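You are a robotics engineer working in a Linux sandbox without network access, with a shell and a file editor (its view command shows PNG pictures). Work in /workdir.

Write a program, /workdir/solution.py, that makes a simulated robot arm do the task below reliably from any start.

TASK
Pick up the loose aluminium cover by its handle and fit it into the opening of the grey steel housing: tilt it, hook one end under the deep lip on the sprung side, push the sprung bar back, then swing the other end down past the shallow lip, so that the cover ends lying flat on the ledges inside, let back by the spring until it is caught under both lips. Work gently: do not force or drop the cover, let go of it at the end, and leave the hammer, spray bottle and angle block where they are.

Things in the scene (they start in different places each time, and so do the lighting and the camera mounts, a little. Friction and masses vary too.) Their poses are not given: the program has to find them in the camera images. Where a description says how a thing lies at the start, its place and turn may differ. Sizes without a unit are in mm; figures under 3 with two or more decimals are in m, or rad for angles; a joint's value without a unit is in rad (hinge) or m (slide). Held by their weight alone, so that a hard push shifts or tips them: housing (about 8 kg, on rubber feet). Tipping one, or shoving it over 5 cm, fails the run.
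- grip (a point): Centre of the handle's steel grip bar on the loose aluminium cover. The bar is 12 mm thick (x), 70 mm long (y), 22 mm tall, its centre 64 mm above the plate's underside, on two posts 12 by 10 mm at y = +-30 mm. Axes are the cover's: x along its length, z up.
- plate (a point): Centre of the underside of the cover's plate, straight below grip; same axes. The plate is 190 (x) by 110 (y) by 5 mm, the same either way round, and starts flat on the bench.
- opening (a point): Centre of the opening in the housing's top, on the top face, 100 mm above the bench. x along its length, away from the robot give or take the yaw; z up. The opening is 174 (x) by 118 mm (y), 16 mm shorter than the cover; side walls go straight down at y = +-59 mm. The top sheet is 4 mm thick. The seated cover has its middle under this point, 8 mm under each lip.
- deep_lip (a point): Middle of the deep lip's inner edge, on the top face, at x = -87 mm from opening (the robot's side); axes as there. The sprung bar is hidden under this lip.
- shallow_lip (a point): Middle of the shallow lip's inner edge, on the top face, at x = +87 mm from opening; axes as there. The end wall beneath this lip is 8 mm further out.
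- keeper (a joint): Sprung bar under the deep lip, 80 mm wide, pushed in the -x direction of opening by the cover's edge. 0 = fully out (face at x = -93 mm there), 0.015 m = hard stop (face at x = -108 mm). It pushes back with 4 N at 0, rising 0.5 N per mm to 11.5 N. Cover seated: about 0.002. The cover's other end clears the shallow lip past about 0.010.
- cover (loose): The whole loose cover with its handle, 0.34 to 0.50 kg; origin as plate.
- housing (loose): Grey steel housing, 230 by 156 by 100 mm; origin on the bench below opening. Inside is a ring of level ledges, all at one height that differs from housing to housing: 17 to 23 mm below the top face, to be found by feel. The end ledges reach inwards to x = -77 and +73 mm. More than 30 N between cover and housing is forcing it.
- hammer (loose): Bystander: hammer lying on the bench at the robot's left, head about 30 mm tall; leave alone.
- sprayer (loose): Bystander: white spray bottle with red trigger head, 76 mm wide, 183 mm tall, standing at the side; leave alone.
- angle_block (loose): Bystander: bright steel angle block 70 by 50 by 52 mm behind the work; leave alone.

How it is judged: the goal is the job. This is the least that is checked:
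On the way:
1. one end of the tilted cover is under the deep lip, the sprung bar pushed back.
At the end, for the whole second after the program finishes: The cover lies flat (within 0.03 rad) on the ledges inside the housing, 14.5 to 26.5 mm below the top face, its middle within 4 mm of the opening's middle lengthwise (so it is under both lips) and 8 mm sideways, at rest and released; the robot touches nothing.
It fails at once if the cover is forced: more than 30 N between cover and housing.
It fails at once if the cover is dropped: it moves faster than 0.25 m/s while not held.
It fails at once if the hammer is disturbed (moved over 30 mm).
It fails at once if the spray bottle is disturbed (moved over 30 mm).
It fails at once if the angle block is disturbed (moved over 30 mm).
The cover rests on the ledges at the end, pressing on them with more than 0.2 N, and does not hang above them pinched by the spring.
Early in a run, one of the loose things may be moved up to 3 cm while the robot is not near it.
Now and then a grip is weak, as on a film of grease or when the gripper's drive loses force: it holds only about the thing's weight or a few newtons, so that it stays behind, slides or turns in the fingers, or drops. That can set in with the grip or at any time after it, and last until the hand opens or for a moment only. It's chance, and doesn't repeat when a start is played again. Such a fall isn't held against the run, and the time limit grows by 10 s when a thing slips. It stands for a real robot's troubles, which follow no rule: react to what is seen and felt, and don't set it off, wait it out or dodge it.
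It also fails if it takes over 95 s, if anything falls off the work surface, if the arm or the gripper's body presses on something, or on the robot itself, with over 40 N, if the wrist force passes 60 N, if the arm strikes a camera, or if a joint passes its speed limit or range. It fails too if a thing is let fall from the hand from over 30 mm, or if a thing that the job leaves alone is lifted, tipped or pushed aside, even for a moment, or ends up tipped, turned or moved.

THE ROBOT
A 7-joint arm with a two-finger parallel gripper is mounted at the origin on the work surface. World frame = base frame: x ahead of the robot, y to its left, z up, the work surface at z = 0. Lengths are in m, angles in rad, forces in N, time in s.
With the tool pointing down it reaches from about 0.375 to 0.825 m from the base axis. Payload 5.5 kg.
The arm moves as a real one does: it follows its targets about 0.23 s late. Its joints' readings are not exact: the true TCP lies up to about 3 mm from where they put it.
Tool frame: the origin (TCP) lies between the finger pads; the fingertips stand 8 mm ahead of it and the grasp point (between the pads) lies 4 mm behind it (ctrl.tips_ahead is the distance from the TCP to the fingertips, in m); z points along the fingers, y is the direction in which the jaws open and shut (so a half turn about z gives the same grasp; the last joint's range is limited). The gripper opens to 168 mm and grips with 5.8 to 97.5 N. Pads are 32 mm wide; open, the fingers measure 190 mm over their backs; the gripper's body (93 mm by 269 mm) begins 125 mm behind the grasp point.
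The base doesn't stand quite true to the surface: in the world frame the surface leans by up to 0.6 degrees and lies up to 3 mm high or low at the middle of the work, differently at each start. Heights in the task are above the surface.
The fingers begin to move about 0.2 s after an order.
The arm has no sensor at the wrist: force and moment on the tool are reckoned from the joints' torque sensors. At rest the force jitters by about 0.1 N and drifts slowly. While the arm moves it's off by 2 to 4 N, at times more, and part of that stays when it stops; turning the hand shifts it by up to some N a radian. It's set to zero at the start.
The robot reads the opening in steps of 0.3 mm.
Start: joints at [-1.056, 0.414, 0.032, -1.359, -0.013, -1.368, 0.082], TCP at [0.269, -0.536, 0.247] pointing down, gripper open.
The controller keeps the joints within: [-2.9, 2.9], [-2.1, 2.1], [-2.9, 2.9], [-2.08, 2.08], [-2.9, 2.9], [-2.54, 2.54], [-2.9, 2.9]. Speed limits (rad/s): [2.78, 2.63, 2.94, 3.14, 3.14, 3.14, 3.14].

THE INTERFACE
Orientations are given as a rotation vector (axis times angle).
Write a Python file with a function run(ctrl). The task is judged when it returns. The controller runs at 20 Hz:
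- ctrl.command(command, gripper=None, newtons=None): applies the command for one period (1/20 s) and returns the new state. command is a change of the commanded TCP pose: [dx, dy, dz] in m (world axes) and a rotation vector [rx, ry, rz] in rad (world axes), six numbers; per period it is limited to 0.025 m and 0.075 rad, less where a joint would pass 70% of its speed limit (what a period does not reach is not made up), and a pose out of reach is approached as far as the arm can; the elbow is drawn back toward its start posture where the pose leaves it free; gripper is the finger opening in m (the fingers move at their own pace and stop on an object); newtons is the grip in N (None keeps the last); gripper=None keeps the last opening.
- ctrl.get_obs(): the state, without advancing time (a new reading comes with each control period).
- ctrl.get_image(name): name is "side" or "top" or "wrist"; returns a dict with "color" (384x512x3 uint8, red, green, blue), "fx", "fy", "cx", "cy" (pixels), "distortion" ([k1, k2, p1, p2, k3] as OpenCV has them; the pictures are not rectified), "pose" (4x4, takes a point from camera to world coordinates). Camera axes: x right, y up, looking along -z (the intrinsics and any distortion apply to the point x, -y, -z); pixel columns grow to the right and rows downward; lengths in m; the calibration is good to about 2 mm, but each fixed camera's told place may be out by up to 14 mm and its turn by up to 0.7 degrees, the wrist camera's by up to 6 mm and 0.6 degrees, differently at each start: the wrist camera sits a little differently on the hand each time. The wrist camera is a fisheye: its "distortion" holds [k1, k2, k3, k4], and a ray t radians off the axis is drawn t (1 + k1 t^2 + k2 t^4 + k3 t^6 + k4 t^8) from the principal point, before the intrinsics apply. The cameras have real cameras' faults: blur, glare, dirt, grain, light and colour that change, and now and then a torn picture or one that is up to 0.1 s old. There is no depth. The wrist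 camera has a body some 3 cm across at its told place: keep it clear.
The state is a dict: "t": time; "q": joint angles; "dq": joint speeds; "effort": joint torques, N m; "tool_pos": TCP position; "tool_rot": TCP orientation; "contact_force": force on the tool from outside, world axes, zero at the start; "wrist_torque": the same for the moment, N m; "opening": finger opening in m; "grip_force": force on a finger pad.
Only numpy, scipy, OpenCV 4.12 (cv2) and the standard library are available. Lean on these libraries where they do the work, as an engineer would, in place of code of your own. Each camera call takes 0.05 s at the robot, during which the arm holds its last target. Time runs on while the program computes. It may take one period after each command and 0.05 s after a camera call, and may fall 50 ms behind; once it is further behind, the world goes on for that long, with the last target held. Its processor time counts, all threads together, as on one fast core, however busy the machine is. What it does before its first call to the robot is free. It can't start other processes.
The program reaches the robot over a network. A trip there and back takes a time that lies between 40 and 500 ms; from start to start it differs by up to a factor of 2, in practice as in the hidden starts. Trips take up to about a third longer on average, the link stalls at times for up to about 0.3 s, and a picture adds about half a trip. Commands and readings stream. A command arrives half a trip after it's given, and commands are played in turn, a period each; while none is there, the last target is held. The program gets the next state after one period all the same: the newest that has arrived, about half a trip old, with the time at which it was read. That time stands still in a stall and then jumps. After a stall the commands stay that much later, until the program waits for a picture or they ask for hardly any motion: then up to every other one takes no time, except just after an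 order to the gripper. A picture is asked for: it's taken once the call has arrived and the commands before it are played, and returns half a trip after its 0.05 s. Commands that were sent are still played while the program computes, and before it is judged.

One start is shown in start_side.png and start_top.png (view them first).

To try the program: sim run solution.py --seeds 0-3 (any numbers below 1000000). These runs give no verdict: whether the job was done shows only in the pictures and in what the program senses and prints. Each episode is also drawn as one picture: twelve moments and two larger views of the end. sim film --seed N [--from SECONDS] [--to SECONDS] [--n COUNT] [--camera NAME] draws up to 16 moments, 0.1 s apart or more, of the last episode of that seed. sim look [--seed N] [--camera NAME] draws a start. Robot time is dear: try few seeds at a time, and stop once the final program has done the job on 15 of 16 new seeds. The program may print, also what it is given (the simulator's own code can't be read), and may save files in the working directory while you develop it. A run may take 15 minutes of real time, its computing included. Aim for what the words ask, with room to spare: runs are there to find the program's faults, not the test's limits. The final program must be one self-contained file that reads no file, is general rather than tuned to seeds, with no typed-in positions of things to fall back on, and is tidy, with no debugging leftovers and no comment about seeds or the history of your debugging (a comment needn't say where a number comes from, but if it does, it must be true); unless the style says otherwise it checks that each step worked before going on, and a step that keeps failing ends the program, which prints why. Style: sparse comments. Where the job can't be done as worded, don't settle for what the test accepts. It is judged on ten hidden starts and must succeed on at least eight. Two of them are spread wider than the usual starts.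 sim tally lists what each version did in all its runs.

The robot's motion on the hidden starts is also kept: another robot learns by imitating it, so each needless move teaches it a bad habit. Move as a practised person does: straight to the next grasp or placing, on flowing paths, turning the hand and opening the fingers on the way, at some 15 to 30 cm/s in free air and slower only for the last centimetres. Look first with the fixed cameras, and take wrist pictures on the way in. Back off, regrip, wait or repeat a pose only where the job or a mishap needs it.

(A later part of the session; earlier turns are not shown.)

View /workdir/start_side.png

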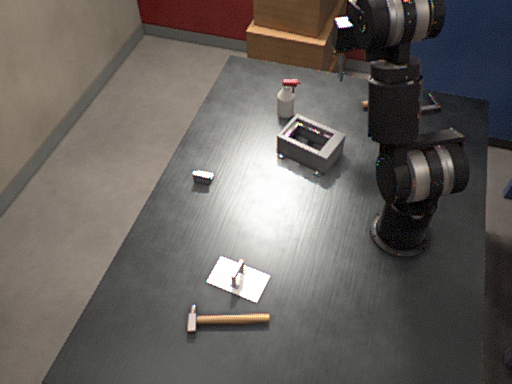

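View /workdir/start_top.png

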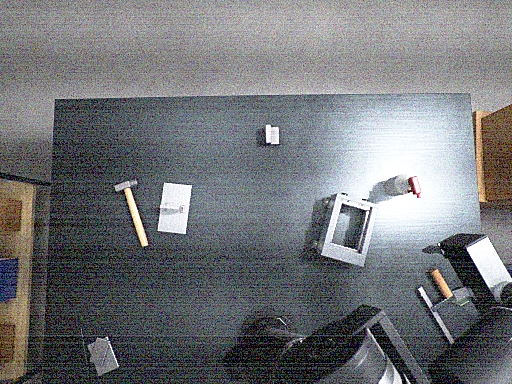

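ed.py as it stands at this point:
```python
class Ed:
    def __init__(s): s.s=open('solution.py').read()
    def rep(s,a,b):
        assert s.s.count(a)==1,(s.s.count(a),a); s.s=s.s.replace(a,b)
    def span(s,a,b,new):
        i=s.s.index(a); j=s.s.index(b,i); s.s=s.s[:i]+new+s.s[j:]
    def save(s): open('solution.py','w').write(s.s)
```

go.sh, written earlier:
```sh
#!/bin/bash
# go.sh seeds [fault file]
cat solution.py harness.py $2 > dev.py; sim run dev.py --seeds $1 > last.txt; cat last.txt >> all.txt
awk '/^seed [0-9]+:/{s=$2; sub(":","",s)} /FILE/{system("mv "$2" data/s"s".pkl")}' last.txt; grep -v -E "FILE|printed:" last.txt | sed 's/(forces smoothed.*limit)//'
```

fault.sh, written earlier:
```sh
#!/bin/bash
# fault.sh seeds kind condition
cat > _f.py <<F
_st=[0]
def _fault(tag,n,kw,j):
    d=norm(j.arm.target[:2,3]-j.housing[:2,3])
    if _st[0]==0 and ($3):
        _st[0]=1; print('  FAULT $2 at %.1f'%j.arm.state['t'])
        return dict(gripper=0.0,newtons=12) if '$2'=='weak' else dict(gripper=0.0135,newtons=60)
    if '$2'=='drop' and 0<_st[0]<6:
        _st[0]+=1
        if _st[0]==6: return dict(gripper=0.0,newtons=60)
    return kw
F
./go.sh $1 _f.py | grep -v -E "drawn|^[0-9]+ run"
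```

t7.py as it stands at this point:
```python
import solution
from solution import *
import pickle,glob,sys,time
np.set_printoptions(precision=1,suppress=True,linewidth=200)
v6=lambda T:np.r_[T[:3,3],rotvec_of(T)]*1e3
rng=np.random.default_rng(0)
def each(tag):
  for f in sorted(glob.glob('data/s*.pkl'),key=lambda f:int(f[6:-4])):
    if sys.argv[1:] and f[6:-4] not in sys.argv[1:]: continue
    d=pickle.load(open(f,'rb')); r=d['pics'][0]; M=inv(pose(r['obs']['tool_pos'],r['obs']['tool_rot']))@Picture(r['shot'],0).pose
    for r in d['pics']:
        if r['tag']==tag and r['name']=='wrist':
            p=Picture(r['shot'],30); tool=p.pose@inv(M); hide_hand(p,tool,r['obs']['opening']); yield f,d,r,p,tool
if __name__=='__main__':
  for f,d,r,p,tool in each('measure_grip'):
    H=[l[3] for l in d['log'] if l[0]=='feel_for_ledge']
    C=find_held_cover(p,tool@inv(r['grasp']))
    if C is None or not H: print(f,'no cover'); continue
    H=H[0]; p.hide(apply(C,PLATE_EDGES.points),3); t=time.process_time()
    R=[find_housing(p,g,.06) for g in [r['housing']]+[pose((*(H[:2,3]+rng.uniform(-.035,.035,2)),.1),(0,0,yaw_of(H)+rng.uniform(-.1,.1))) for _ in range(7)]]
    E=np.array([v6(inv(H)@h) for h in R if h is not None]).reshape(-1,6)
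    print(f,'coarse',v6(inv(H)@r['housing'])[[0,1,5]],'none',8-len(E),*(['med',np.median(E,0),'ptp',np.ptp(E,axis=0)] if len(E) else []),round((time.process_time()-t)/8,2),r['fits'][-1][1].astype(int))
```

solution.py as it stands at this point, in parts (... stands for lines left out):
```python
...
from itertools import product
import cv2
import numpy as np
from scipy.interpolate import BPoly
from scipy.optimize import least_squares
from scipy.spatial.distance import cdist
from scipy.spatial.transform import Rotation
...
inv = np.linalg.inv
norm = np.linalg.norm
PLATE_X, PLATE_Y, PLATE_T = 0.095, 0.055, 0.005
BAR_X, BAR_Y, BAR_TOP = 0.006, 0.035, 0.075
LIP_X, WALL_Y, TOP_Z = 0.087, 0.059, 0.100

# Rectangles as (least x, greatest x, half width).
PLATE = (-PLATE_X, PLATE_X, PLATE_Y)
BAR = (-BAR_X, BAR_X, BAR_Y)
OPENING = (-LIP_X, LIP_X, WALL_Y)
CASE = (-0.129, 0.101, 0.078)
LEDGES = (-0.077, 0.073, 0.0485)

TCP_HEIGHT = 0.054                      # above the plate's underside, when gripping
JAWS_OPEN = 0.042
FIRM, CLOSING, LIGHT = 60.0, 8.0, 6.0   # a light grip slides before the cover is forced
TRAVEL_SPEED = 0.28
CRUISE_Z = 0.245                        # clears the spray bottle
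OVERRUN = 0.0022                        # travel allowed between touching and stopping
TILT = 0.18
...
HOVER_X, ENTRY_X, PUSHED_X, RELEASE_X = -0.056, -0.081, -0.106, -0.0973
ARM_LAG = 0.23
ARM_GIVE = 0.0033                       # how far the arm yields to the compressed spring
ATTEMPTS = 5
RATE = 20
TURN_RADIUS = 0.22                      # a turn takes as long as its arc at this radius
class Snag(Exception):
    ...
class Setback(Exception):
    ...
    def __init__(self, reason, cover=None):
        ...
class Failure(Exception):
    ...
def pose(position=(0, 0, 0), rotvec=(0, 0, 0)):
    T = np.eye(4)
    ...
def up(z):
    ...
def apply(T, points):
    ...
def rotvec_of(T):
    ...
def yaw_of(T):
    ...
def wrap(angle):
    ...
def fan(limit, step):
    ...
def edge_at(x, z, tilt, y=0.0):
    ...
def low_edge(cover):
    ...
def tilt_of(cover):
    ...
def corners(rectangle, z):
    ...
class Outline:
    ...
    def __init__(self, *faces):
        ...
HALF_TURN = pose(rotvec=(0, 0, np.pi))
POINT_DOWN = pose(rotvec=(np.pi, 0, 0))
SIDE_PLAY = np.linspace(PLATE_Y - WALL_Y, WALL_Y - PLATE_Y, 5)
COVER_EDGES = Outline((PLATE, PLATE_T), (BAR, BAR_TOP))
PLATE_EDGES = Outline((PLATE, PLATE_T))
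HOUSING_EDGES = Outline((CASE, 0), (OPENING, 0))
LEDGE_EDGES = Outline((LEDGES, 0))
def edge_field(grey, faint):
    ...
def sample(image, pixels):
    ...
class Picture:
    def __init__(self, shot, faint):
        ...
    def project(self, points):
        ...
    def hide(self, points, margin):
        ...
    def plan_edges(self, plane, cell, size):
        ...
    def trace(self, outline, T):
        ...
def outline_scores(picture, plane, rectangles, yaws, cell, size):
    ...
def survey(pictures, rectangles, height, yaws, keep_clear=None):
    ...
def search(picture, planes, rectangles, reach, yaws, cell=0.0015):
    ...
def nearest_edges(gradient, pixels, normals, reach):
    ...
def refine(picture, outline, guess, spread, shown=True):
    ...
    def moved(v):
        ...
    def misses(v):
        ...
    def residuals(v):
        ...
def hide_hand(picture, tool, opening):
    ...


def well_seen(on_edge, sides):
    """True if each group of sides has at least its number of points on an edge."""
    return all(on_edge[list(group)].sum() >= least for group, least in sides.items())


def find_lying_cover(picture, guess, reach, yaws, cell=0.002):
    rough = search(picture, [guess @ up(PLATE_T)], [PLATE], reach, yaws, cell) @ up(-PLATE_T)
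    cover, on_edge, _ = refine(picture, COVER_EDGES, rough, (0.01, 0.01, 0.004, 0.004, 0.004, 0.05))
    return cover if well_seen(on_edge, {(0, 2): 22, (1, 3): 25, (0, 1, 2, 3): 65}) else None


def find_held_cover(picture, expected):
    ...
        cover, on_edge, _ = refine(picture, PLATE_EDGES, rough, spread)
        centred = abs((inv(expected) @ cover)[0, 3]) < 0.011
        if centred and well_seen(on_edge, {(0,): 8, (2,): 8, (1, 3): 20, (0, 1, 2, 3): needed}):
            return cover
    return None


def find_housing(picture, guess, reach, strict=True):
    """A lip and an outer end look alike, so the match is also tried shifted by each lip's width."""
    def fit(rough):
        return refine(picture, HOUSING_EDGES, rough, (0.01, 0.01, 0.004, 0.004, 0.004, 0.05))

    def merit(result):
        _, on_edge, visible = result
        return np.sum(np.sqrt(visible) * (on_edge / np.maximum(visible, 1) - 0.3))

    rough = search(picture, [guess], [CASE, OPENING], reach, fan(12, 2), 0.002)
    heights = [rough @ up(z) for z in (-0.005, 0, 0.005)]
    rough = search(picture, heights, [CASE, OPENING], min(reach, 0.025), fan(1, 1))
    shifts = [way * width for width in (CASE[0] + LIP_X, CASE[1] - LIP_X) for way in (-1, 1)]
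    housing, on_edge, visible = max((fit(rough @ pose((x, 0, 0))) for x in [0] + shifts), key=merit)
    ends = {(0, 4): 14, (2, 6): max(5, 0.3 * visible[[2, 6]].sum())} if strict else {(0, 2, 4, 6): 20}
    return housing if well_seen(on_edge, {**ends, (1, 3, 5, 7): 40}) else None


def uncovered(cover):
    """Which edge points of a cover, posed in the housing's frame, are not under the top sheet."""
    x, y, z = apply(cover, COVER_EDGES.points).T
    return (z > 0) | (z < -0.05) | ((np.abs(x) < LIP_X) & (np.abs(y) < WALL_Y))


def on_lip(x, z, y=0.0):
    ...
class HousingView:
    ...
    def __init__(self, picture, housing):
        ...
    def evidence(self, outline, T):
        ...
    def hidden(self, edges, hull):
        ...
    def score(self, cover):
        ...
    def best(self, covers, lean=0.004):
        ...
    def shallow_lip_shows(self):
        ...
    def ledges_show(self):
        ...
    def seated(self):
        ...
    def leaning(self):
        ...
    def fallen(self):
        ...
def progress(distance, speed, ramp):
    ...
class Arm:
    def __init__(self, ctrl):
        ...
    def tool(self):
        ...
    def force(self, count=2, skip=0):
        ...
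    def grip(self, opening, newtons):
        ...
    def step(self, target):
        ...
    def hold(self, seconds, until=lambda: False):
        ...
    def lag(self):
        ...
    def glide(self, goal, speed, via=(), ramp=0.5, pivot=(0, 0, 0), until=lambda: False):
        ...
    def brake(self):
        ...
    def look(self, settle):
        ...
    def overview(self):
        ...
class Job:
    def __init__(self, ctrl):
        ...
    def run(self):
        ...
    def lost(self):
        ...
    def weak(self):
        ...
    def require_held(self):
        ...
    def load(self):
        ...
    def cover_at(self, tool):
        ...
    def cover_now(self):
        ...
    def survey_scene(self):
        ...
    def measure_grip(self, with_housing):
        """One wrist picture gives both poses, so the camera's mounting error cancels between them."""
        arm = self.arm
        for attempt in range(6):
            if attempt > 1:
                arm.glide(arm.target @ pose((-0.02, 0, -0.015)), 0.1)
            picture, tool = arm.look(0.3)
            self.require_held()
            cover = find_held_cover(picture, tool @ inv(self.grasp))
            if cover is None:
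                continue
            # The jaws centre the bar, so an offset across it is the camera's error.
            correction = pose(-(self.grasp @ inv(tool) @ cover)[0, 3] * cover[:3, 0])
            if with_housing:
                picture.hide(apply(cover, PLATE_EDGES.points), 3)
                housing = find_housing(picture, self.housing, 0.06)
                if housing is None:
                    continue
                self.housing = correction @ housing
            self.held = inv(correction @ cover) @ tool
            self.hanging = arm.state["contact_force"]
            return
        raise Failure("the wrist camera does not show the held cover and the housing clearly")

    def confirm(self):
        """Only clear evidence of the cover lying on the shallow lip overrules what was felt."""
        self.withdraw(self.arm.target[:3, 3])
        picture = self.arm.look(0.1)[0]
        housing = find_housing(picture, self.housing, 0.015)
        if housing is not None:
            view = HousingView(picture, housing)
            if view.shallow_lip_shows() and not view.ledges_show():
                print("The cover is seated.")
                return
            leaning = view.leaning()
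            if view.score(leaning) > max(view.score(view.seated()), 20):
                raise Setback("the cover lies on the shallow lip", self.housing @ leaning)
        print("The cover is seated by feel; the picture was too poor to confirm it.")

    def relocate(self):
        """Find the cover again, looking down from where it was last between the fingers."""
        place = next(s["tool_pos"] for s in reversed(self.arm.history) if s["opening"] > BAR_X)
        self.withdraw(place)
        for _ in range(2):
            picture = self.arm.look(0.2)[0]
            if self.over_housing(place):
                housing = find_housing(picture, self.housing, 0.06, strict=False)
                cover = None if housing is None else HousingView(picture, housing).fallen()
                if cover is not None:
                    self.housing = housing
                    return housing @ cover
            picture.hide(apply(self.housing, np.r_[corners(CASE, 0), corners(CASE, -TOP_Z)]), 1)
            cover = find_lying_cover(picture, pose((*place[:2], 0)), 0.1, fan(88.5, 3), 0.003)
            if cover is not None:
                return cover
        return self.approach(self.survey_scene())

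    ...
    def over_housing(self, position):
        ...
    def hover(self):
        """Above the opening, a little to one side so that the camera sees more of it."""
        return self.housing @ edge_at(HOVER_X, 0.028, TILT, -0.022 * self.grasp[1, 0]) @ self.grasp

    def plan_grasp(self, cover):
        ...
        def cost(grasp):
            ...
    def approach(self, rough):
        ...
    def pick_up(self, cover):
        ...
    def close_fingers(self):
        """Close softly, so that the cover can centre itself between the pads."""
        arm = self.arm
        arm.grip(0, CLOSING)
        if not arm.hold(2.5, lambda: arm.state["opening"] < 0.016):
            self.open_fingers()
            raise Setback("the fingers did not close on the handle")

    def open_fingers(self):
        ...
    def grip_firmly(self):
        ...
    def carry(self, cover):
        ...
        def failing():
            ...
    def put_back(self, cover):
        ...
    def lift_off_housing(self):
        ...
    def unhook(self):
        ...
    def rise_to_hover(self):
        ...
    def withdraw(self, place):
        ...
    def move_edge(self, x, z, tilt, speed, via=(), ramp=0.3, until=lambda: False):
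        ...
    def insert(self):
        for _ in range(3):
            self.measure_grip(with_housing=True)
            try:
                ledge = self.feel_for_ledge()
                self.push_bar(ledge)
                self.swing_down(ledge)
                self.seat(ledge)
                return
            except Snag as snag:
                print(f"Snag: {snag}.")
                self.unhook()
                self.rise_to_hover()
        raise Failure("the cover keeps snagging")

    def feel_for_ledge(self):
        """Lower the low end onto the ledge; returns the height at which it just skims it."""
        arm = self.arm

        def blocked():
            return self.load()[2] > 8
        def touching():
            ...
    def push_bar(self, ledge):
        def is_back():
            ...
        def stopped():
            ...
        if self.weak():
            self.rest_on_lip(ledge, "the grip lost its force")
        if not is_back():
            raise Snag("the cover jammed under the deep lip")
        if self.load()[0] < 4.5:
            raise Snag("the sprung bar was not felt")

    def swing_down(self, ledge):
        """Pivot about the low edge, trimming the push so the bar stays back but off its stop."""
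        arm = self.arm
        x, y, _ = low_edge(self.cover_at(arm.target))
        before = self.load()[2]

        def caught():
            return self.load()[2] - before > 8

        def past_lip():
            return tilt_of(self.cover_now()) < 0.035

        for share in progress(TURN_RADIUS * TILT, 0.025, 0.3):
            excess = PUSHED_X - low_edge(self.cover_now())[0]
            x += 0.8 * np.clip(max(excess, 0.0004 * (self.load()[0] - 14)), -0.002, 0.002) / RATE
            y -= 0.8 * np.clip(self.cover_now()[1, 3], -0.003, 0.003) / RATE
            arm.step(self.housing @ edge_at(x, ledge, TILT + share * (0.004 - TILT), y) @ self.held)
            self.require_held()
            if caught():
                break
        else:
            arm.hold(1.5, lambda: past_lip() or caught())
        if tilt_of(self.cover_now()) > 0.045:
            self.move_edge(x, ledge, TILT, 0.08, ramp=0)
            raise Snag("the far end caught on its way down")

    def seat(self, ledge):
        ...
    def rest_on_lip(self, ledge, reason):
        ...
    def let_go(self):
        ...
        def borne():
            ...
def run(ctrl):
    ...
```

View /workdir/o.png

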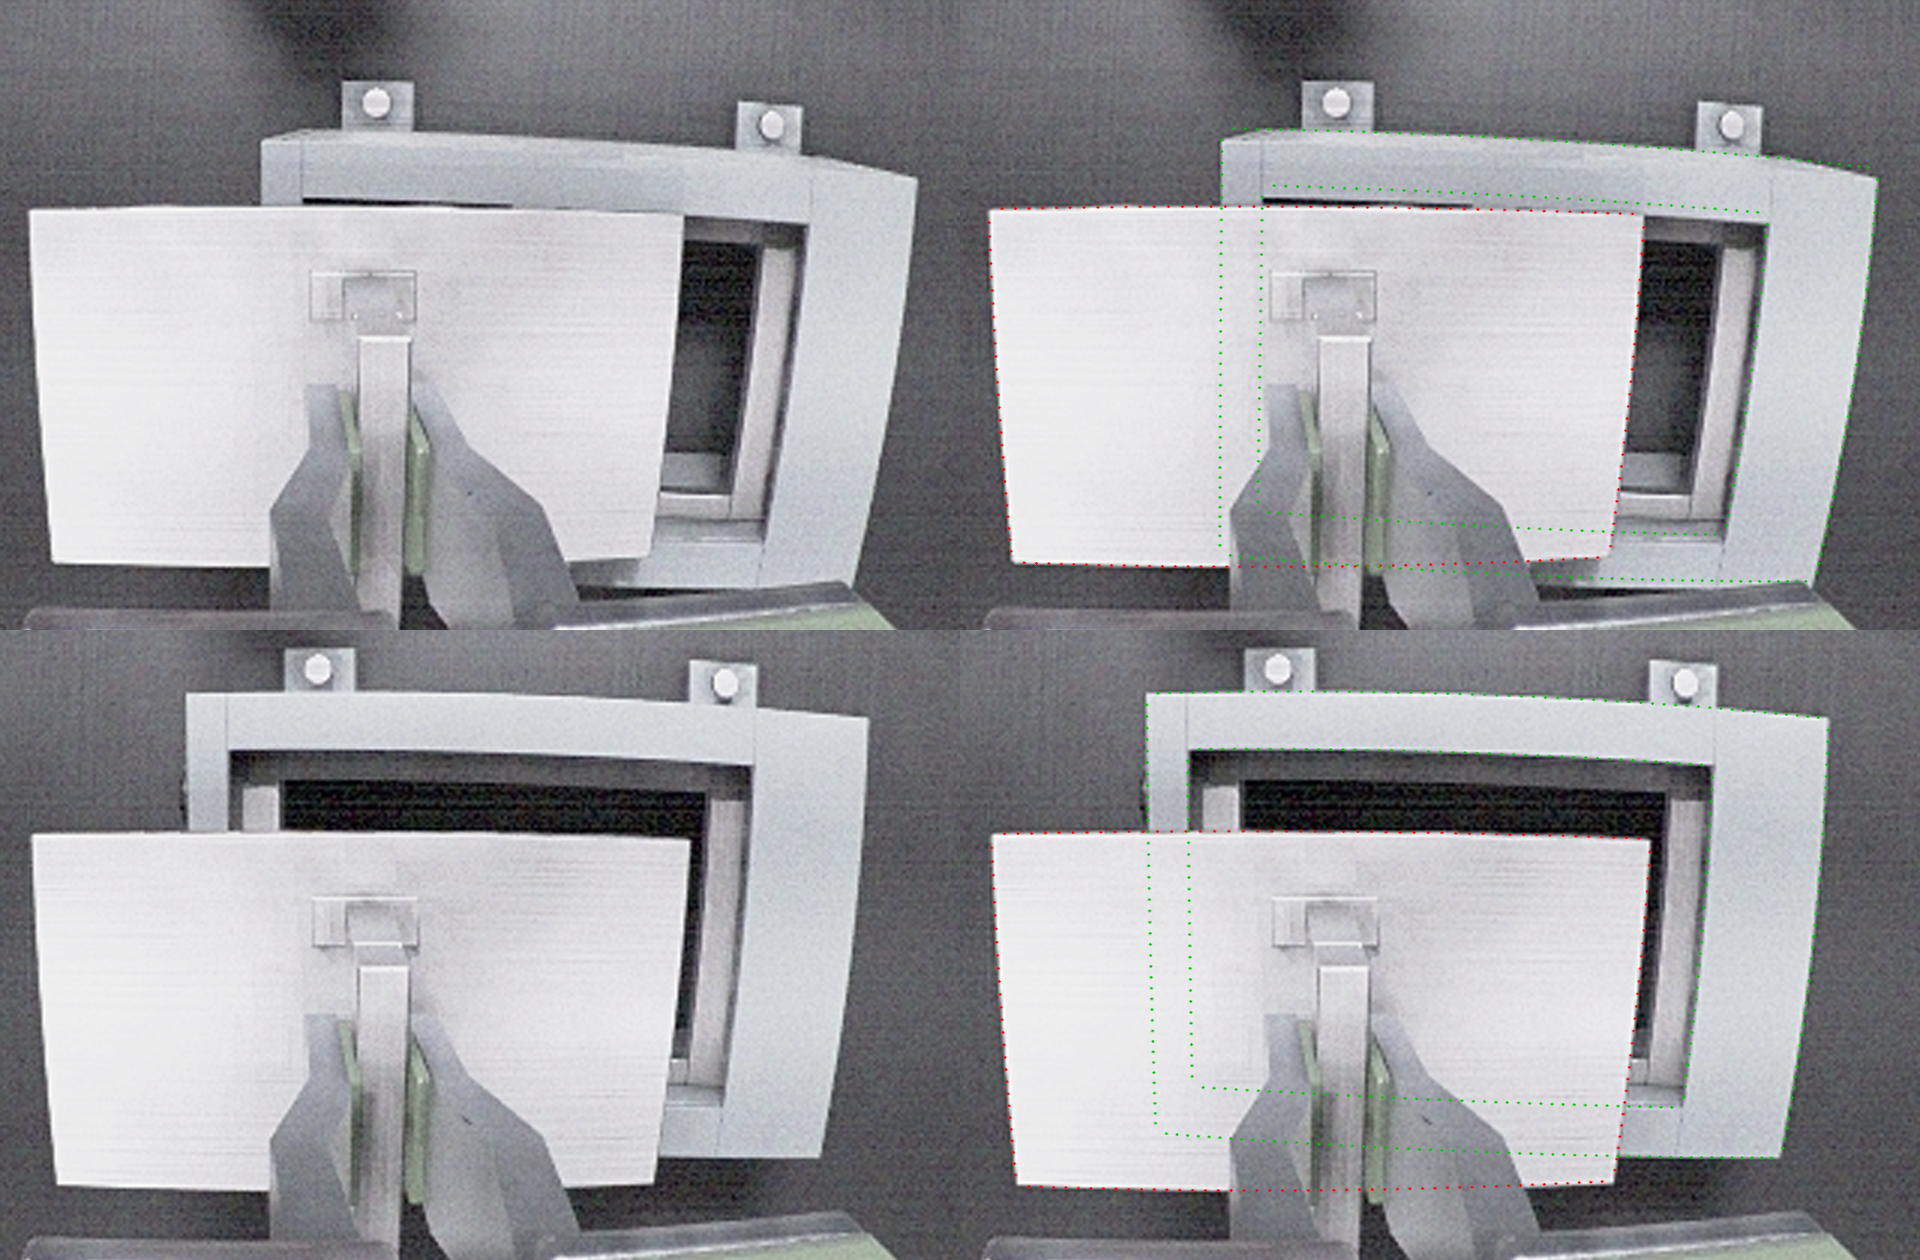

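```bash
cd /workdir; python3 - <<'E'
from ed import *
e=Ed()
e.span("def find_housing","def uncovered",'''def find_housing(picture, guess, reach):
    """The housing's pose (or None), and whether the view was good enough to fit the cover by."""
    def fit(rough):
        return refine(picture, HOUSING_EDGES, rough, (0.01, 0.01, 0.004, 0.003, 0.003, 0.05))

    def merit(result):
        _, on_edge, visible = result
        return np.sum(np.sqrt(visible) * (on_edge / np.maximum(visible, 1) - 0.3))

    level = pose((*guess[:2, 3], TOP_Z), (0, 0, yaw_of(guess)))
    rough = search(picture, [level], [CASE, OPENING], reach, fan(12, 2), 0.002)
    heights = [rough @ up(z) for z in (-0.005, 0, 0.005)]
    rough = search(picture, heights, [CASE, OPENING], min(reach, 0.025), fan(1, 1))
    # A lip and an outer end look alike, so the match is also tried shifted by each lip's width.
    shifts = [way * width for width in (CASE[0] + LIP_X, CASE[1] - LIP_X) for way in (-1, 1)]
    housing, on_edge, visible = max((fit(rough @ pose((x, 0, 0))) for x in [0] + shifts if abs(x) < reach),
                                    key=merit)
    if not well_seen(on_edge, {(0, 2, 4, 6): 20, (1, 3, 5, 7): 35}):
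        return None, False
    # Seen from outside a side wall, the wall's foot can pass for its top.
    from_above = abs((inv(housing) @ picture.pose)[1, 3]) < CASE[2]
    needed = {(0, 4): 14, (2, 6): max(5, 0.3 * visible[[2, 6]].sum()), (1, 3): 20, (1, 3, 5, 7): 50}
    return housing, from_above and well_seen(on_edge, needed)


''')
e.span("        for attempt in range(6):","    def confirm",'''        for attempt in range(6):
            picture, tool = arm.look(0.3)
            self.require_held()
            expected = tool @ inv(self.grasp)
            cover = find_held_cover(picture, expected)
            clear = cover is not None
            if with_housing:
                picture.hide(apply(cover if clear else expected, PLATE_EDGES.points), 3 if clear else 8)
                housing, good_view = find_housing(picture, self.housing, 0.065)
                if housing is not None:
                    self.housing = housing
                clear = clear and good_view
            if clear:
                # The jaws centre the bar, so an offset across it is the camera's error.
                correction = pose(-(inv(expected) @ cover)[0, 3] * cover[:3, 0])
                self.held = inv(correction @ cover) @ tool
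                if with_housing:
                    self.housing = correction @ self.housing
                self.hanging = arm.state["contact_force"]
                return
            if with_housing:
                arm.glide(self.hover() @ pose(attempt * np.array([-0.015, 0, -0.01])), 0.12)
        raise Failure("the wrist camera does not show the held cover and the housing clearly")

''')
e.rep("-0.022 * self.grasp[1, 0]","-0.027 * self.grasp[1, 0]")
e.rep("find_housing(picture, self.housing, 0.015)","find_housing(picture, self.housing, 0.012)[0]")
e.rep("find_housing(picture, self.housing, 0.06, strict=False)","find_housing(picture, self.housing, 0.065)[0]")
e.rep('''    return cover if well_seen(on_edge, {(0, 2): 22, (1, 3): 25, (0, 1, 2, 3): 65}) else None''','''    needed = {(0, 2): 20, (1, 3): 25, (0, 1, 2, 3): max(55, share * visible[:4].sum())}
    return cover if well_seen(on_edge, needed) else None''')
e.rep("cover, on_edge, _ = refine(picture, COVER_EDGES, rough","cover, on_edge, visible = refine(picture, COVER_EDGES, rough")
e.rep("def find_lying_cover(picture, guess, reach, yaws, cell=0.002):\n",'def find_lying_cover(picture, guess, reach, yaws, cell=0.002, share=0.5):\n    """The cover flat on the bench, if at least `share` of its outline in view lies on edges."""\n')
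e.rep("0.1, fan(88.5, 3), 0.003)\n            if cover is not None:\n                return cover","0.2, fan(88.5, 3), 0.003, 0.7)\n            if cover is not None:\n                return cover if norm(cover[:2, 3] - place[:2]) < 0.1 else self.approach(cover)")
e.rep('''        if not arm.hold(2.5, lambda: arm.state["opening"] < 0.016):
''','''        if not arm.hold(2.5, lambda: arm.state["opening"] < 0.016) or self.lost():
''')
e.save()
E
sed -i 's/R=\[find_housing(p,g,.06) for g/R=[(lambda h,ok:h if ok else None)(*find_housing(p,g,.065)) for g/; s/,r\[.fits.\]\[-1\]\[1\].astype(int))/)/' t7.py; python3 t7.py | cut -c1-150
cat > t10.py <<'E'
from t7 import *
S=[]
for f,d,r,p,tool in each('measure_grip'):
    C=find_held_cover(p,tool@inv(r['grasp']))
    if C is None: continue
    p.hide(apply(C,PLATE_EDGES.points),3); H,ok=find_housing(p,r['housing'],.065)
    if ok: S.append((p,pose(H[:3,3],(0,0,yaw_of(H)))))
for c in [(-.129,.101,.078),(-.1285,.101,.078),(-.128,.101,.078),(-.1285,.1005,.078),(-.1285,.101,.0777),(-.1285,.101,.0783)]:
    o=Outline((c,0),(OPENING,0)); R=[(refine(p,o,H,(.01,.01,.004,.01,.01,.05)),H) for p,H in S]
    E=np.array([v6(inv(H)@r[0]) for r,H in R]); print(c,E.mean(0),E.std(0),np.mean([r[1].sum() for r,H in R]))
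E
python3 t10.py
```

```text
data/s0.pkl coarse [-7.3  6.2  2. ] none 0 med [-0.9 -0.  -0.2 -0.5  2.2 -0.1] ptp [0.  0.  0.  0.1 0.1 0.2] 0.14
data/s1.pkl coarse [-7.6  6.4  0.7] none 0 med [ 3.8 -0.   0.7 -1.1  2.9 -0.2] ptp [0.  0.  0.1 0.3 0.3 0.1] 0.15
data/s2.pkl coarse [  9.9 -14.4 -33.1] none 8 0.13
data/s2.pkl coarse [  9.9 -14.4 -33.1] none 0 med [-2.1  0.1 -0.4 -3.   1.7 -0.1] ptp [0.  0.  0.1 0.4 0.5 0.2] 0.13
data/s3.pkl coarse [  4.2  -9.9 -52.9] none 8 0.14
data/s4.pkl coarse [ -9.8   5.2 -37. ] none 0 med [-0.7  0.  -0.1 -1.   0.6  0.1] ptp [0.  0.  0.2 0.2 0.3 0.3] 0.13
data/s5.pkl coarse [  1.7   5.5 -11.1] none 0 med [-2.1  0.  -0.6 -4.9  0.4  0.2] ptp [0.1 0.  0.2 0.5 0.4 0.3] 0.14
data/s6.pkl coarse [ 3.7 -5.3 -0. ] none 0 med [-2.   0.  -0.5 -3.3  2.3 -0. ] ptp [0.  0.  0.1 0.2 0.3 0.3] 0.13
data/s7.pkl coarse [-17.4 -11.7  14. ] none 0 med [ 0.7  0.   0.1 -1.8 -0.6 -0.5] ptp [0.  0.  0.1 0.5 0.4 0.5] 0.15
data/s7.pkl coarse [-17.4 -11.7  14. ] none 0 med [ 0.8  0.   0.1 -3.6 -1.6  0.1] ptp [0.  0.  0.1 0.5 0.2 0.2] 0.13
data/s8.pkl coarse [ -7.3 -22.8 -32. ] none 8 0.13
data/s9.pkl coarse [ 8.8 20.5 39.3] none 0 med [-3.1 -0.1 -0.6  1.   1.2  0. ] ptp [0.  0.  0.  0.2 0.3 0.1] 0.14
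data/s10.pkl coarse [ 8.5  7.8 -4.6] none 0 med [ 3.8  0.   0.7 -2.  -1.4  0.2] ptp [0.  0.  0.1 0.3 0.2 0.1] 0.15
data/s11.pkl coarse [ 9.5 -3.7  0.6] none 0 med [-3.5  0.  -0.7 -2.4  1.1 -0. ] ptp [0.  0.  0.1 0.3 0.1 0.2] 0.13
data/s12.pkl coarse [  8.7   5.  -16.7] none 0 med [ 0.9 -0.  -0.  -1.7  2.7  0. ] ptp [0.  0.  0.1 0.3 0.4 0.1] 0.14
data/s13.pkl coarse [-18.4  12.3   0.8] none 0 med [-4.2 -0.  -0.7  1.7  0.3 -0.2] ptp [0.  0.  0.1 0.2 0.2 0.1] 0.15
data/s14.pkl coarse [ 20.3  -6.4 -10.1] none 0 med [-1.2  0.  -0.4  0.5  1.5  0. ] ptp [0.  0.  0.1 0.6 0.3 0.2] 0.15
data/s15.pkl coarse [-8.   6.5 -8.6] none 0 med [ 5.8 -0.   1.1 -4.7 -1.4  0.1] ptp [0.  0.  0.1 0.3 0.3 0.3] 0.15
data/s16.pkl coarse [ 13.1 -19.2  19.1] none 8 0.14
data/s17.pkl coarse [-21.9 -10.   12.4] none 0 med [ 0.1  0.  -0.1 -2.3 -1.5  0.5] ptp [0.1 0.  0.3 0.4 0.4 0.2] 0.13
data/s18.pkl coarse [-16.    6.8 -26.7] none 0 med [-1.   0.  -0.3 -1.7  1.3  0.1] ptp [0.1 0.  0.2 0.8 0.9 0.3] 0.14
data/s19.pkl coarse [44.3 13.7 -9.6] none 0 med [ 2.6 -0.   0.3 -1.   1.8 -0.1] ptp [0.  0.  0.  0.8 0.3 0.3] 0.14
data/s20.pkl coarse [  8.   -9.8 -20.2] none 0 med [-0.3  0.  -0.2 -0.9  2.4  0. ] ptp [0.  0.  0.1 0.6 0.5 0.2] 0.14
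data/s20.pkl coarse [-0.  0. -0.] none 0 med [-0.2 -0.1 -0.3 -1.   2.7  0.1] ptp [0.1 0.  0.1 0.6 0.4 0.4] 0.14
data/s21.pkl coarse [-23.2   5.2 -36.7] none 0 med [-1.1  0.  -0.2  0.7 -2.3  0.1] ptp [0.  0.  0.  0.3 0.3 0.1] 0.15
data/s21.pkl coarse [ 1.8 -0.7  2.1] none 0 med [-1.6 -0.1  0.7  2.6 -7.1  0.8] ptp [0.  0.  0.1 0.2 0.2 0.2] 0.14
data/s22.pkl coarse [ -6.1   0.4 -29.5] none 0 med [-1.5  0.  -0.2 -0.3 -1.2  0. ] ptp [0.  0.  0.  0.3 0.2 0.2] 0.13
data/s23.pkl coarse [11.1  9.5 21.7] none 0 med [-1.2 -0.  -0.2 -2.1  0.1  0.1] ptp [0.  0.  0.  0.3 0.4 0.4] 0.14
data/s24.pkl coarse [ 0.9  3.5 -9.9] none 8 0.09
data/s24.pkl coarse [ 0.9  3.5 -9.9] none 0 med [ 4.3 -0.   1.2 -1.  -5.2 -0.3] ptp [0.3 0.  0.2 1.7 3.7 0.6] 0.13
data/s25.pkl coarse [  6.7 -18.8   3.5] none 0 med [ 4.1  0.   0.7  0.3 -0.2 -0. ] ptp [0.  0.  0.1 0.4 0.3 0.4] 0.13
data/s26.pkl coarse [-3.7  2.5 14.1] none 0 med [ 1.7 -0.  -0.5 -1.8  6.8 -0.6] ptp [0.1 0.  0.1 0.3 0.5 0.1] 0.15
data/s26.pkl coarse [ 1.3 -0.1 -2.7] none 0 med [ 1.6 -0.   0.2 -1.4  4.8 -0.8] ptp [0.4 0.  0.6 1.6 2.3 0.3] 0.14
data/s27.pkl coarse [-3.2 -1.8 28.9] none 0 med [ 5.1  0.1  0.7  0.6  2.2 -0.1] ptp [0.  0.  0.  0.4 0.3 0.1] 0.14
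data/s28.pkl coarse [-5.7  6.3  0.6] none 8 0.15
data/s28.pkl coarse [-5.7  6.3  0.6] none 0 med [ 1.7  0.   0.4  0.5 -1.5 -0.1] ptp [0.  0.  0.1 0.5 0.3 0.3] 0.14
data/s29.pkl coarse [-10.8  12.1  -9.1] none 0 med [-0.5 -0.  -0.1  0.2  0.8  0. ] ptp [0.  0.  0.1 0.2 0.2 0.2] 0.14
data/s30.pkl coarse [ 22.4 -29.2  12. ] none 8 0.15
data/s30.pkl coarse [0. 0. 0.] none 0 med [-0.2  3.7  0.3 -0.7  1.1  1.6] ptp [0.  0.  0.  0.2 0.2 0. ] 0.12
data/s30.pkl coarse [1.1 3.7 1.1] none 0 med [-0.1  3.7  0.4  0.   1.5  0.9] ptp [0.  0.  0.1 0.3 0.2 0.1] 0.13
(-0.129, 0.101, 0.078) [-0.1 -0.   0.3  7.8 -6.   0. ] [ 0.3  0.   0.5  8.3 12.8  0.4] 191.57575757575756
(-0.1285, 0.101, 0.078) [-0.1 -0.   0.5  3.8 -0.4  0.2] [ 0.3  0.   0.4  7.9 10.7  0.4] 191.93939393939394
(-0.128, 0.101, 0.078) [-0.2  0.   0.7  0.3  5.   0.6] [0.3 0.  0.5 8.2 9.9 0.7] 191.75757575757575
(-0.1285, 0.1005, 0.078) [-0.1  0.   1.1  2.  -4.1  0.6] [ 0.3  0.1  0.4  8.  10.8  0.5] 190.0909090909091
(-0.1285, 0.101, 0.0777) [ 0.  -0.2  0.7  5.9  3.3 -0.1] [ 0.3  0.1  0.4  8.  11.5  0.6] 190.3030303030303
(-0.1285, 0.101, 0.0783) [-0.3  0.2  0.2  2.1 -3.8  0.6] [ 0.3  0.1  0.4  8.  10.4  0.6] 191.27272727272728
```

```bash
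cd /workdir; sed -i 's/CASE = (-0.129,/CASE = (-0.1285,/' solution.py; cat > t11.py <<'E'
from t7 import *
for f in sorted(glob.glob('data/s*.pkl'),key=lambda f:int(f[6:-4])):
    if sys.argv[1:] and int(f[6:-4])<int(sys.argv[1]): continue
    d=pickle.load(open(f,'rb'))
    def E(tag): return [inv(l[3])@pose(l[2]['tool_pos'],l[2]['tool_rot'])@inv(l[4]) for l in d['log'] if l[0]==tag]
    e=np.array([low_edge(c) for c in E('feel_for_ledge')])*1e3; e=e[(e[:,2]<3)&(e[:,2]>-3)]
    g=np.array([apply(c,(.095,0,0)) for c in E('swing_down')]).reshape(-1,3)*1e3; g=g[(g[:,2]<3)&(g[:,2]>-3)]
    q=np.array([l[2]['q'] for l in d['log']])
    if len(e) and len(g): print(f,'entry x %.1f y %.1f %.1f'%(e[:,0].min(),e[:,1].min(),e[:,1].max()),' far x %.1f y %.1f'%(g[:,0].max(),g[:,1].mean()),'q4 %.2f q7 %.2f'%(q[:,3].min(),abs(q[:,6]).max()))
E
python3 t11.py 6
```

```text
data/s6.pkl entry x -77.1 y -0.2 -0.2  far x 81.6 y -3.8 q4 -1.81 q7 2.24
data/s7.pkl entry x -77.0 y -1.7 -1.0  far x 82.7 y -1.2 q4 -1.82 q7 2.38
data/s8.pkl entry x -78.1 y -0.6 -0.4  far x 80.8 y -4.3 q4 -1.78 q7 2.21
data/s9.pkl entry x -77.4 y 0.3 0.8  far x 82.4 y -0.6 q4 -1.92 q7 2.11
data/s10.pkl entry x -77.4 y 0.1 0.1  far x 81.8 y -3.8 q4 -1.86 q7 1.82
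data/s11.pkl entry x -77.1 y -0.5 0.3  far x 83.6 y 0.6 q4 -1.87 q7 2.35
data/s12.pkl entry x -76.9 y 0.8 0.9  far x 82.9 y -0.8 q4 -1.66 q7 2.38
data/s13.pkl entry x -77.7 y 0.7 1.1  far x 83.2 y -1.1 q4 -1.95 q7 2.51
data/s14.pkl entry x -76.6 y -0.0 0.0  far x 83.8 y -0.1 q4 -1.78 q7 1.75
data/s15.pkl entry x -77.6 y 0.3 0.4  far x 83.3 y -0.8 q4 -1.93 q7 2.40
data/s16.pkl entry x -77.0 y -0.0 0.0  far x 83.6 y -0.7 q4 -1.87 q7 1.94
data/s17.pkl entry x -77.7 y 0.0 0.0  far x 82.1 y -4.2 q4 -1.89 q7 2.04
data/s18.pkl entry x -76.2 y -1.3 0.0  far x 82.9 y -0.8 q4 -1.83 q7 2.41
data/s19.pkl entry x -77.0 y 0.8 0.8  far x 83.2 y -1.1 q4 -1.85 q7 2.53
data/s20.pkl entry x -77.0 y 0.4 0.6  far x 83.5 y -0.9 q4 -1.89 q7 2.08
data/s21.pkl entry x -77.7 y -0.0 0.5  far x 83.6 y 1.2 q4 -1.76 q7 2.73
data/s22.pkl entry x -77.0 y -0.6 0.3  far x 83.3 y -0.5 q4 -1.77 q7 2.14
data/s23.pkl entry x -76.9 y 0.2 0.5  far x 83.5 y -0.2 q4 -1.76 q7 2.32
data/s24.pkl entry x -77.3 y 0.4 0.6  far x 83.7 y -0.2 q4 -1.84 q7 2.17
data/s26.pkl entry x -77.9 y 0.0 0.3  far x 81.0 y -4.0 q4 -1.91 q7 2.38
data/s27.pkl entry x -77.8 y -0.8 -0.7  far x 84.0 y -0.1 q4 -1.85 q7 2.21
data/s28.pkl entry x -77.1 y 0.2 0.2  far x 83.7 y 0.1 q4 -1.92 q7 1.76
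data/s30.pkl entry x -78.0 y -0.9 0.1  far x 80.7 y -3.9 q4 -1.87 q7 2.58
```

```bash
cd /workdir; cat > t12.py <<'E'
from t7 import *
R=[]
for f in glob.glob('data/s*.pkl'):
    d=pickle.load(open(f,'rb')); L=[l for l in d['log'] if l[0]=='swing_down']
    if len(L)<30: continue
    H=L[0][3]; c=lambda l:inv(H)@pose(l[2]['tool_pos'],l[2]['tool_rot'])@inv(l[4]); F=lambda l:(H[:3,:3].T@(l[2]['contact_force']-l[5]))[1]
    R.append((round(yaw_of(H)-L[0][2]['q'][0],2),f,np.array([c(L[6])[1,3]*1e3,F(L[6]),c(L[22])[1,3]*1e3,F(L[22]),yaw_of(c(L[22]))*1e3]),(L[30][2]['q']-L[6][2]['q'])*100))
for r in sorted(R,key=lambda r:r[0]): print(*r)
E
python3 t12.py
```

```text
-1.0 data/s19.pkl [-0.6  0.1 -1.   1.6 -1.6] [-10.6   5.8   3.6   9.6   9.4  -8.8 -12.7]
-0.96 data/s13.pkl [-0.4 -0.7 -1.   2.4 -1.2] [ -9.6   7.5   0.8  10.1  11.2  -8.  -15.2]
-0.84 data/s7.pkl [-0.3 -2.4 -1.  -0.8 -1.5] [-9.3  6.1  3.8 10.   7.3 -9.8 -9.9]
-0.81 data/s18.pkl [-0.9  0.2 -0.7  0.9 -1.2] [ -9.9   7.    4.5  11.8   7.6 -11.5 -10.1]
-0.78 data/s12.pkl [-1.  -0.9 -0.7  0.2 -1.6] [ -9.1   6.8   4.2  11.6   7.2 -11.3  -9.3]
-0.71 data/s27.pkl [-0.1 -1.9  0.7 -0.  -2.1] [ -8.    7.6   2.3  11.6   8.3 -10.8 -10.6]
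-0.63 data/s9.pkl [ 0.3  1.  -0.4  4.8 -1.4] [ -7.6   7.9   2.5  10.7   6.7 -10.5  -8.9]
-0.61 data/s5.pkl [-0.5 -1.4 -0.2  0.6 -1.9] [ -7.8   7.5   3.5  11.7   6.1 -11.9  -7.9]
-0.61 data/s3.pkl [-0.9 -2.3 -0.4 -0.2  0.8] [ -8.4   7.8   4.6  12.8   5.5 -13.5  -7.3]
-0.59 data/s20.pkl [ 0.3 -0.7 -0.8  1.8 -0.9] [ -8.3   8.4   3.4  12.    6.3 -12.1  -8.6]
-0.58 data/s24.pkl [-0.   1.5  0.3  3.4 -2.3] [ -7.5   8.5   2.7  12.3   6.6 -12.4  -8.3]
-0.57 data/s22.pkl [-0.1 -0.8 -0.4  1.6 -1.5] [ -8.3   8.1   4.3  12.7   5.2 -13.3  -7.1]
-0.47 data/s16.pkl [ 0.5 -1.  -0.5  1.3 -1.4] [ -6.7   8.6   3.   12.    4.6 -12.2  -6.2]
-0.37 data/s1.pkl [-0.3 -0.6  0.   1.6 -1.4] [ -5.3   8.    3.   12.2   3.3 -12.8  -4.2]
-0.31 data/s28.pkl [ 1.8 -0.3  0.   1.5  3. ] [ -5.9   8.    4.4  11.9   0.8 -13.2  -1.9]
-0.2 data/s23.pkl [-0.   2.  -0.2  1.7 -0.9] [ -4.2   9.2   3.3  13.    0.6 -13.8  -0.9]
-0.2 data/s11.pkl [ 0.9  1.4  0.5  1.4 -0.2] [ -4.1   8.    3.6  11.8  -0.1 -12.7  -0.2]
-0.18 data/s14.pkl [-0.2 -0.6 -0.2  0.3  0.8] [ -3.1   8.5   2.4  12.1   0.8 -12.9  -1.2]
-0.12 data/s0.pkl [ 0.2 -2.1  0.1  0.   1. ] [ -3.4   9.4   3.4  11.4  -0.6 -12.2   0.8]
-0.08 data/s21.pkl [-0.2 -1.   1.  -3.   1.4] [ -2.6   9.2   2.8  12.5  -0.5 -13.    0.4]
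-0.07 data/s4.pkl [-0.3  0.5 -0.5  0.2  0.7] [ -2.1   8.4   2.5  10.   -1.2 -10.8   1.5]
-0.02 data/s15.pkl [-0.8  0.6 -1.  -1.8  0.4] [ -1.8   9.6   3.1  11.1  -2.3 -11.7   2.9]
0.01 data/s2.pkl [-0.6  2.2 -0.1 -1.6  1.7] [ -1.8   9.3   2.9  13.2  -2.3 -14.4   2.4]
0.21 data/s6.pkl [ 0.   2.4 -3.3  1.9 -5.8] [ -0.    8.7   2.2  11.   -4.6 -11.3   6. ]
0.23 data/s10.pkl [ 0.6  3.1 -3.4  3.1 -4.2] [ -0.    8.6   2.6  10.2  -5.5 -10.7   7. ]
0.31 data/s17.pkl [ 0.5  1.1 -3.8  6.6 -6.6] [  0.6   7.9   1.7  11.1  -5.1 -11.7   5.8]
0.46 data/s30.pkl [ 0.6  0.8 -3.2  3.5 -9.8] [ 3.5  7.9  1.2  9.  -8.  -8.7 11.1]
0.51 data/s26.pkl [ 0.1  0.9 -3.4  2.8 -9.3] [ 4.   6.9  1.3  7.3 -8.2 -6.8 11.5]
0.58 data/s8.pkl [ 0.4 -0.1 -3.8  1.8 -8.1] [ 3.9  7.3  0.8  8.9 -8.1 -8.6 10.2]
```

```bash
cd /workdir; python3 - <<'E'
from ed import *
e=Ed()
e.rep('''        before = self.load()[2]

        def caught''','''        before = self.load()[2]
        # With the housing turned left of the arm's plane, the loaded wrist gives to the right as it swings.
        side_give = np.interp(yaw_of(self.housing) - arm.state["q"][0], (0.02, 0.2), (0, 0.003))

        def caught''')
e.rep("            arm.step(self.housing @ edge_at(x, ledge, TILT + share * (0.004 - TILT), y) @ self.held)","            cover = edge_at(x, ledge, TILT + share * (0.004 - TILT), y + side_give * min(6 * share, 1))\n            arm.step(self.housing @ cover @ self.held)")
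e.save()
E
./go.sh 17,30 | grep -v drawn; python3 t12.py | grep -E "s17|s30"
cat > _g.py <<'E'
_once=[1]; _sw=Job.swing_down; _se=Job.seat
def sw(s,l):
    if not _once[0]: return _sw(s,l)
def se(s,l):
    if not _once[0]: return _se(s,l)
    _once[0]=0; s.move_edge(-.091,l,tilt_of(on_lip(-.091,l))+.015,.025); s.let_go()
Job.swing_down=sw; Job.seat=se
E
./go.sh 29 _g.py; ./fault.sh 27 drop "tag=='carry' and d<0.16"
```

```text
seed 17: stopped at 10.55 s: the program stopped with an error, or used up its computing time (10.55 s, 0.38 s of it while the program computed)
  peaks : {'wrist_N': 19.03, 'joint_speed': 0.27}
    Traceback (most recent call last):
      File "/workdir/dev.py", line 924, in run
        try: _run(_C(ctrl))
             ~~~~^^^^^^^^^^
      File "/workdir/dev.py", line 887, in run
        Job(ctrl).run()
        ~~~~~~~~~~~~~^^
      File "/workdir/dev.py", line 910, in g
        r=f(self,*a,**k); return r
      File "/workdir/dev.py", line 511, in run
        self.insert()
        ~~~~~~~~~~~^^
      File "/workdir/dev.py", line 910, in g
        r=f(self,*a,**k); return r
      File "/workdir/dev.py", line 769, in insert
        self.measure_grip(with_housing=True)
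        ~~~~~~~~~~~~~~~~~^^^^^^^^^^^^^^^^^^^
      File "/workdir/dev.py", line 910, in g
        r=f(self,*a,**k); return r
      File "/workdir/dev.py", line 568, in measure_grip
        housing, good_view = find_housing(picture, self.housing, 0.065)
                             ~~~~~~~~~~~~^^^^^^^^^^^^^^^^^^^^^^^^^^^^^^
      File "/workdir/dev.py", line 936, in g
        else: _D['pics'][-1]['fits'].append((apply(r,o.points),np.zeros(1)))
                                             ~~~~~^^^^^^^^^^^^
      File "/workdir/dev.py", line 75, in apply
        return np.asarray(points) @ T[:3, :3].T + T[:3, 3]
                                    ~^^^^^^^^
    TypeError: tuple indices must be integers or slices, not tuple
      10.4 measure_grip held [0. 0. 0. 0. 0. 0.] H [ 559.5 -277.9  100.     0.     0.   -69.8]
      peak {}
seed 30: stopped at 10.14 s: the program stopped with an error, or used up its computing time (10.14 s, 0.42 s of it while the program computed)
  peaks : {'wrist_N': 18.49, 'joint_speed': 0.32}
    Traceback (most recent call last):
      File "/workdir/dev.py", line 924, in run
        try: _run(_C(ctrl))
             ~~~~^^^^^^^^^^
      File "/workdir/dev.py", line 887, in run
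        Job(ctrl).run()
        ~~~~~~~~~~~~~^^
      File "/workdir/dev.py", line 910, in g
        r=f(self,*a,**k); return r
      File "/workdir/dev.py", line 511, in run
        self.insert()
        ~~~~~~~~~~~^^
      File "/workdir/dev.py", line 910, in g
        r=f(self,*a,**k); return r
      File "/workdir/dev.py", line 769, in insert
        self.measure_grip(with_housing=True)
        ~~~~~~~~~~~~~~~~~^^^^^^^^^^^^^^^^^^^
      File "/workdir/dev.py", line 910, in g
        r=f(self,*a,**k); return r
      File "/workdir/dev.py", line 568, in measure_grip
        housing, good_view = find_housing(picture, self.housing, 0.065)
                             ~~~~~~~~~~~~^^^^^^^^^^^^^^^^^^^^^^^^^^^^^^
      File "/workdir/dev.py", line 936, in g
        else: _D['pics'][-1]['fits'].append((apply(r,o.points),np.zeros(1)))
                                             ~~~~~^^^^^^^^^^^^
      File "/workdir/dev.py", line 75, in apply
        return np.asarray(points) @ T[:3, :3].T + T[:3, 3]
                                    ~^^^^^^^^
    TypeError: tuple indices must be integers or slices, not tuple
      10.1 measure_grip held [0. 0. 0. 0. 0. 0.] H [ 515.8 -261.3  100.     0.     0.    69.8]
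      peak {}
2 run
seed 29: stopped at 10.51 s: the program stopped with an error, or used up its computing time (10.51 s, 0.38 s of it while the program computed)
  peaks : {'wrist_N': 15.55, 'joint_speed': 0.28}
    Traceback (most recent call last):
      File "/workdir/dev.py", line 924, in run
        try: _run(_C(ctrl))
             ~~~~^^^^^^^^^^
      File "/workdir/dev.py", line 887, in run
        Job(ctrl).run()
        ~~~~~~~~~~~~~^^
      File "/workdir/dev.py", line 910, in g
        r=f(self,*a,**k); return r
      File "/workdir/dev.py", line 511, in run
        self.insert()
        ~~~~~~~~~~~^^
      File "/workdir/dev.py", line 910, in g
        r=f(self,*a,**k); return r
      File "/workdir/dev.py", line 769, in insert
        self.measure_grip(with_housing=True)
        ~~~~~~~~~~~~~~~~~^^^^^^^^^^^^^^^^^^^
      File "/workdir/dev.py", line 910, in g
        r=f(self,*a,**k); return r
      File "/workdir/dev.py", line 568, in measure_grip
        housing, good_view = find_housing(picture, self.housing, 0.065)
                             ~~~~~~~~~~~~^^^^^^^^^^^^^^^^^^^^^^^^^^^^^^
      File "/workdir/dev.py", line 936, in g
        else: _D['pics'][-1]['fits'].append((apply(r,o.points),np.zeros(1)))
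                                             ~~~~~^^^^^^^^^^^^
      File "/workdir/dev.py", line 75, in apply
        return np.asarray(points) @ T[:3, :3].T + T[:3, 3]
                                    ~^^^^^^^^
    TypeError: tuple indices must be integers or slices, not tuple
      10.4 measure_grip held [0. 0. 0. 0. 0. 0.] H [ 534.2 -244.4  100.     0.     0.  -139.6]
      peak {}
seed 29 drawn, picture: /workdir/pics/film_52_29.png
1 run
seed 27: stopped at 10.66 s: the program stopped with an error, or used up its computing time (10.66 s, 0.38 s of it while the program computed)
  peaks : {'wrist_N': 16.4, 'joint_speed': 0.28}
    Traceback (most recent call last):
      File "/workdir/dev.py", line 510, in run
        self.pick_up(cover)
        ~~~~~~~~~~~~^^^^^^^
      File "/workdir/dev.py", line 910, in g
        r=f(self,*a,**k); return r
      File "/workdir/dev.py", line 673, in pick_up
        self.carry(cover)
        ~~~~~~~~~~^^^^^^^
      File "/workdir/dev.py", line 910, in g
        r=f(self,*a,**k); return r
      File "/workdir/dev.py", line 713, in carry
        self.put_back(cover)
        ~~~~~~~~~~~~~^^^^^^^
      File "/workdir/dev.py", line 910, in g
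        r=f(self,*a,**k); return r
      File "/workdir/dev.py", line 717, in put_back
        self.require_held()
        ~~~~~~~~~~~~~~~~~^^
      File "/workdir/dev.py", line 529, in require_held
        raise Setback("the cover slipped out of the fingers")
    program.Setback: the cover slipped out of the fingers
    
    During handling of the above exception, another exception occurred:
    
    Traceback (most recent call last):
      File "/workdir/dev.py", line 924, in run
        try: _run(_C(ctrl))
             ~~~~^^^^^^^^^^
      File "/workdir/dev.py", line 887, in run
        Job(ctrl).run()
        ~~~~~~~~~~~~~^^
      File "/workdir/dev.py", line 910, in g
        r=f(self,*a,**k); return r
      File "/workdir/dev.py", line 516, in run
        cover = self.relocate() if setback.cover is None else setback.cover
                ~~~~~~~~~~~~~^^
      File "/workdir/dev.py", line 910, in g
        r=f(self,*a,**k); return r
      File "/workdir/dev.py", line 606, in relocate
        housing = find_housing(picture, self.housing, 0.065)[0]
                  ~~~~~~~~~~~~^^^^^^^^^^^^^^^^^^^^^^^^^^^^^^
      File "/workdir/dev.py", line 936, in g
        else: _D['pics'][-1]['fits'].append((apply(r,o.points),np.zeros(1)))
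                                             ~~~~~^^^^^^^^^^^^
      File "/workdir/dev.py", line 75, in apply
        return np.asarray(points) @ T[:3, :3].T + T[:3, 3]
                                    ~^^^^^^^^
    TypeError: tuple indices must be integers or slices, not tuple
      FAULT drop at 7.9
    Setback: the cover slipped out of the fingers.
      peak {}
```

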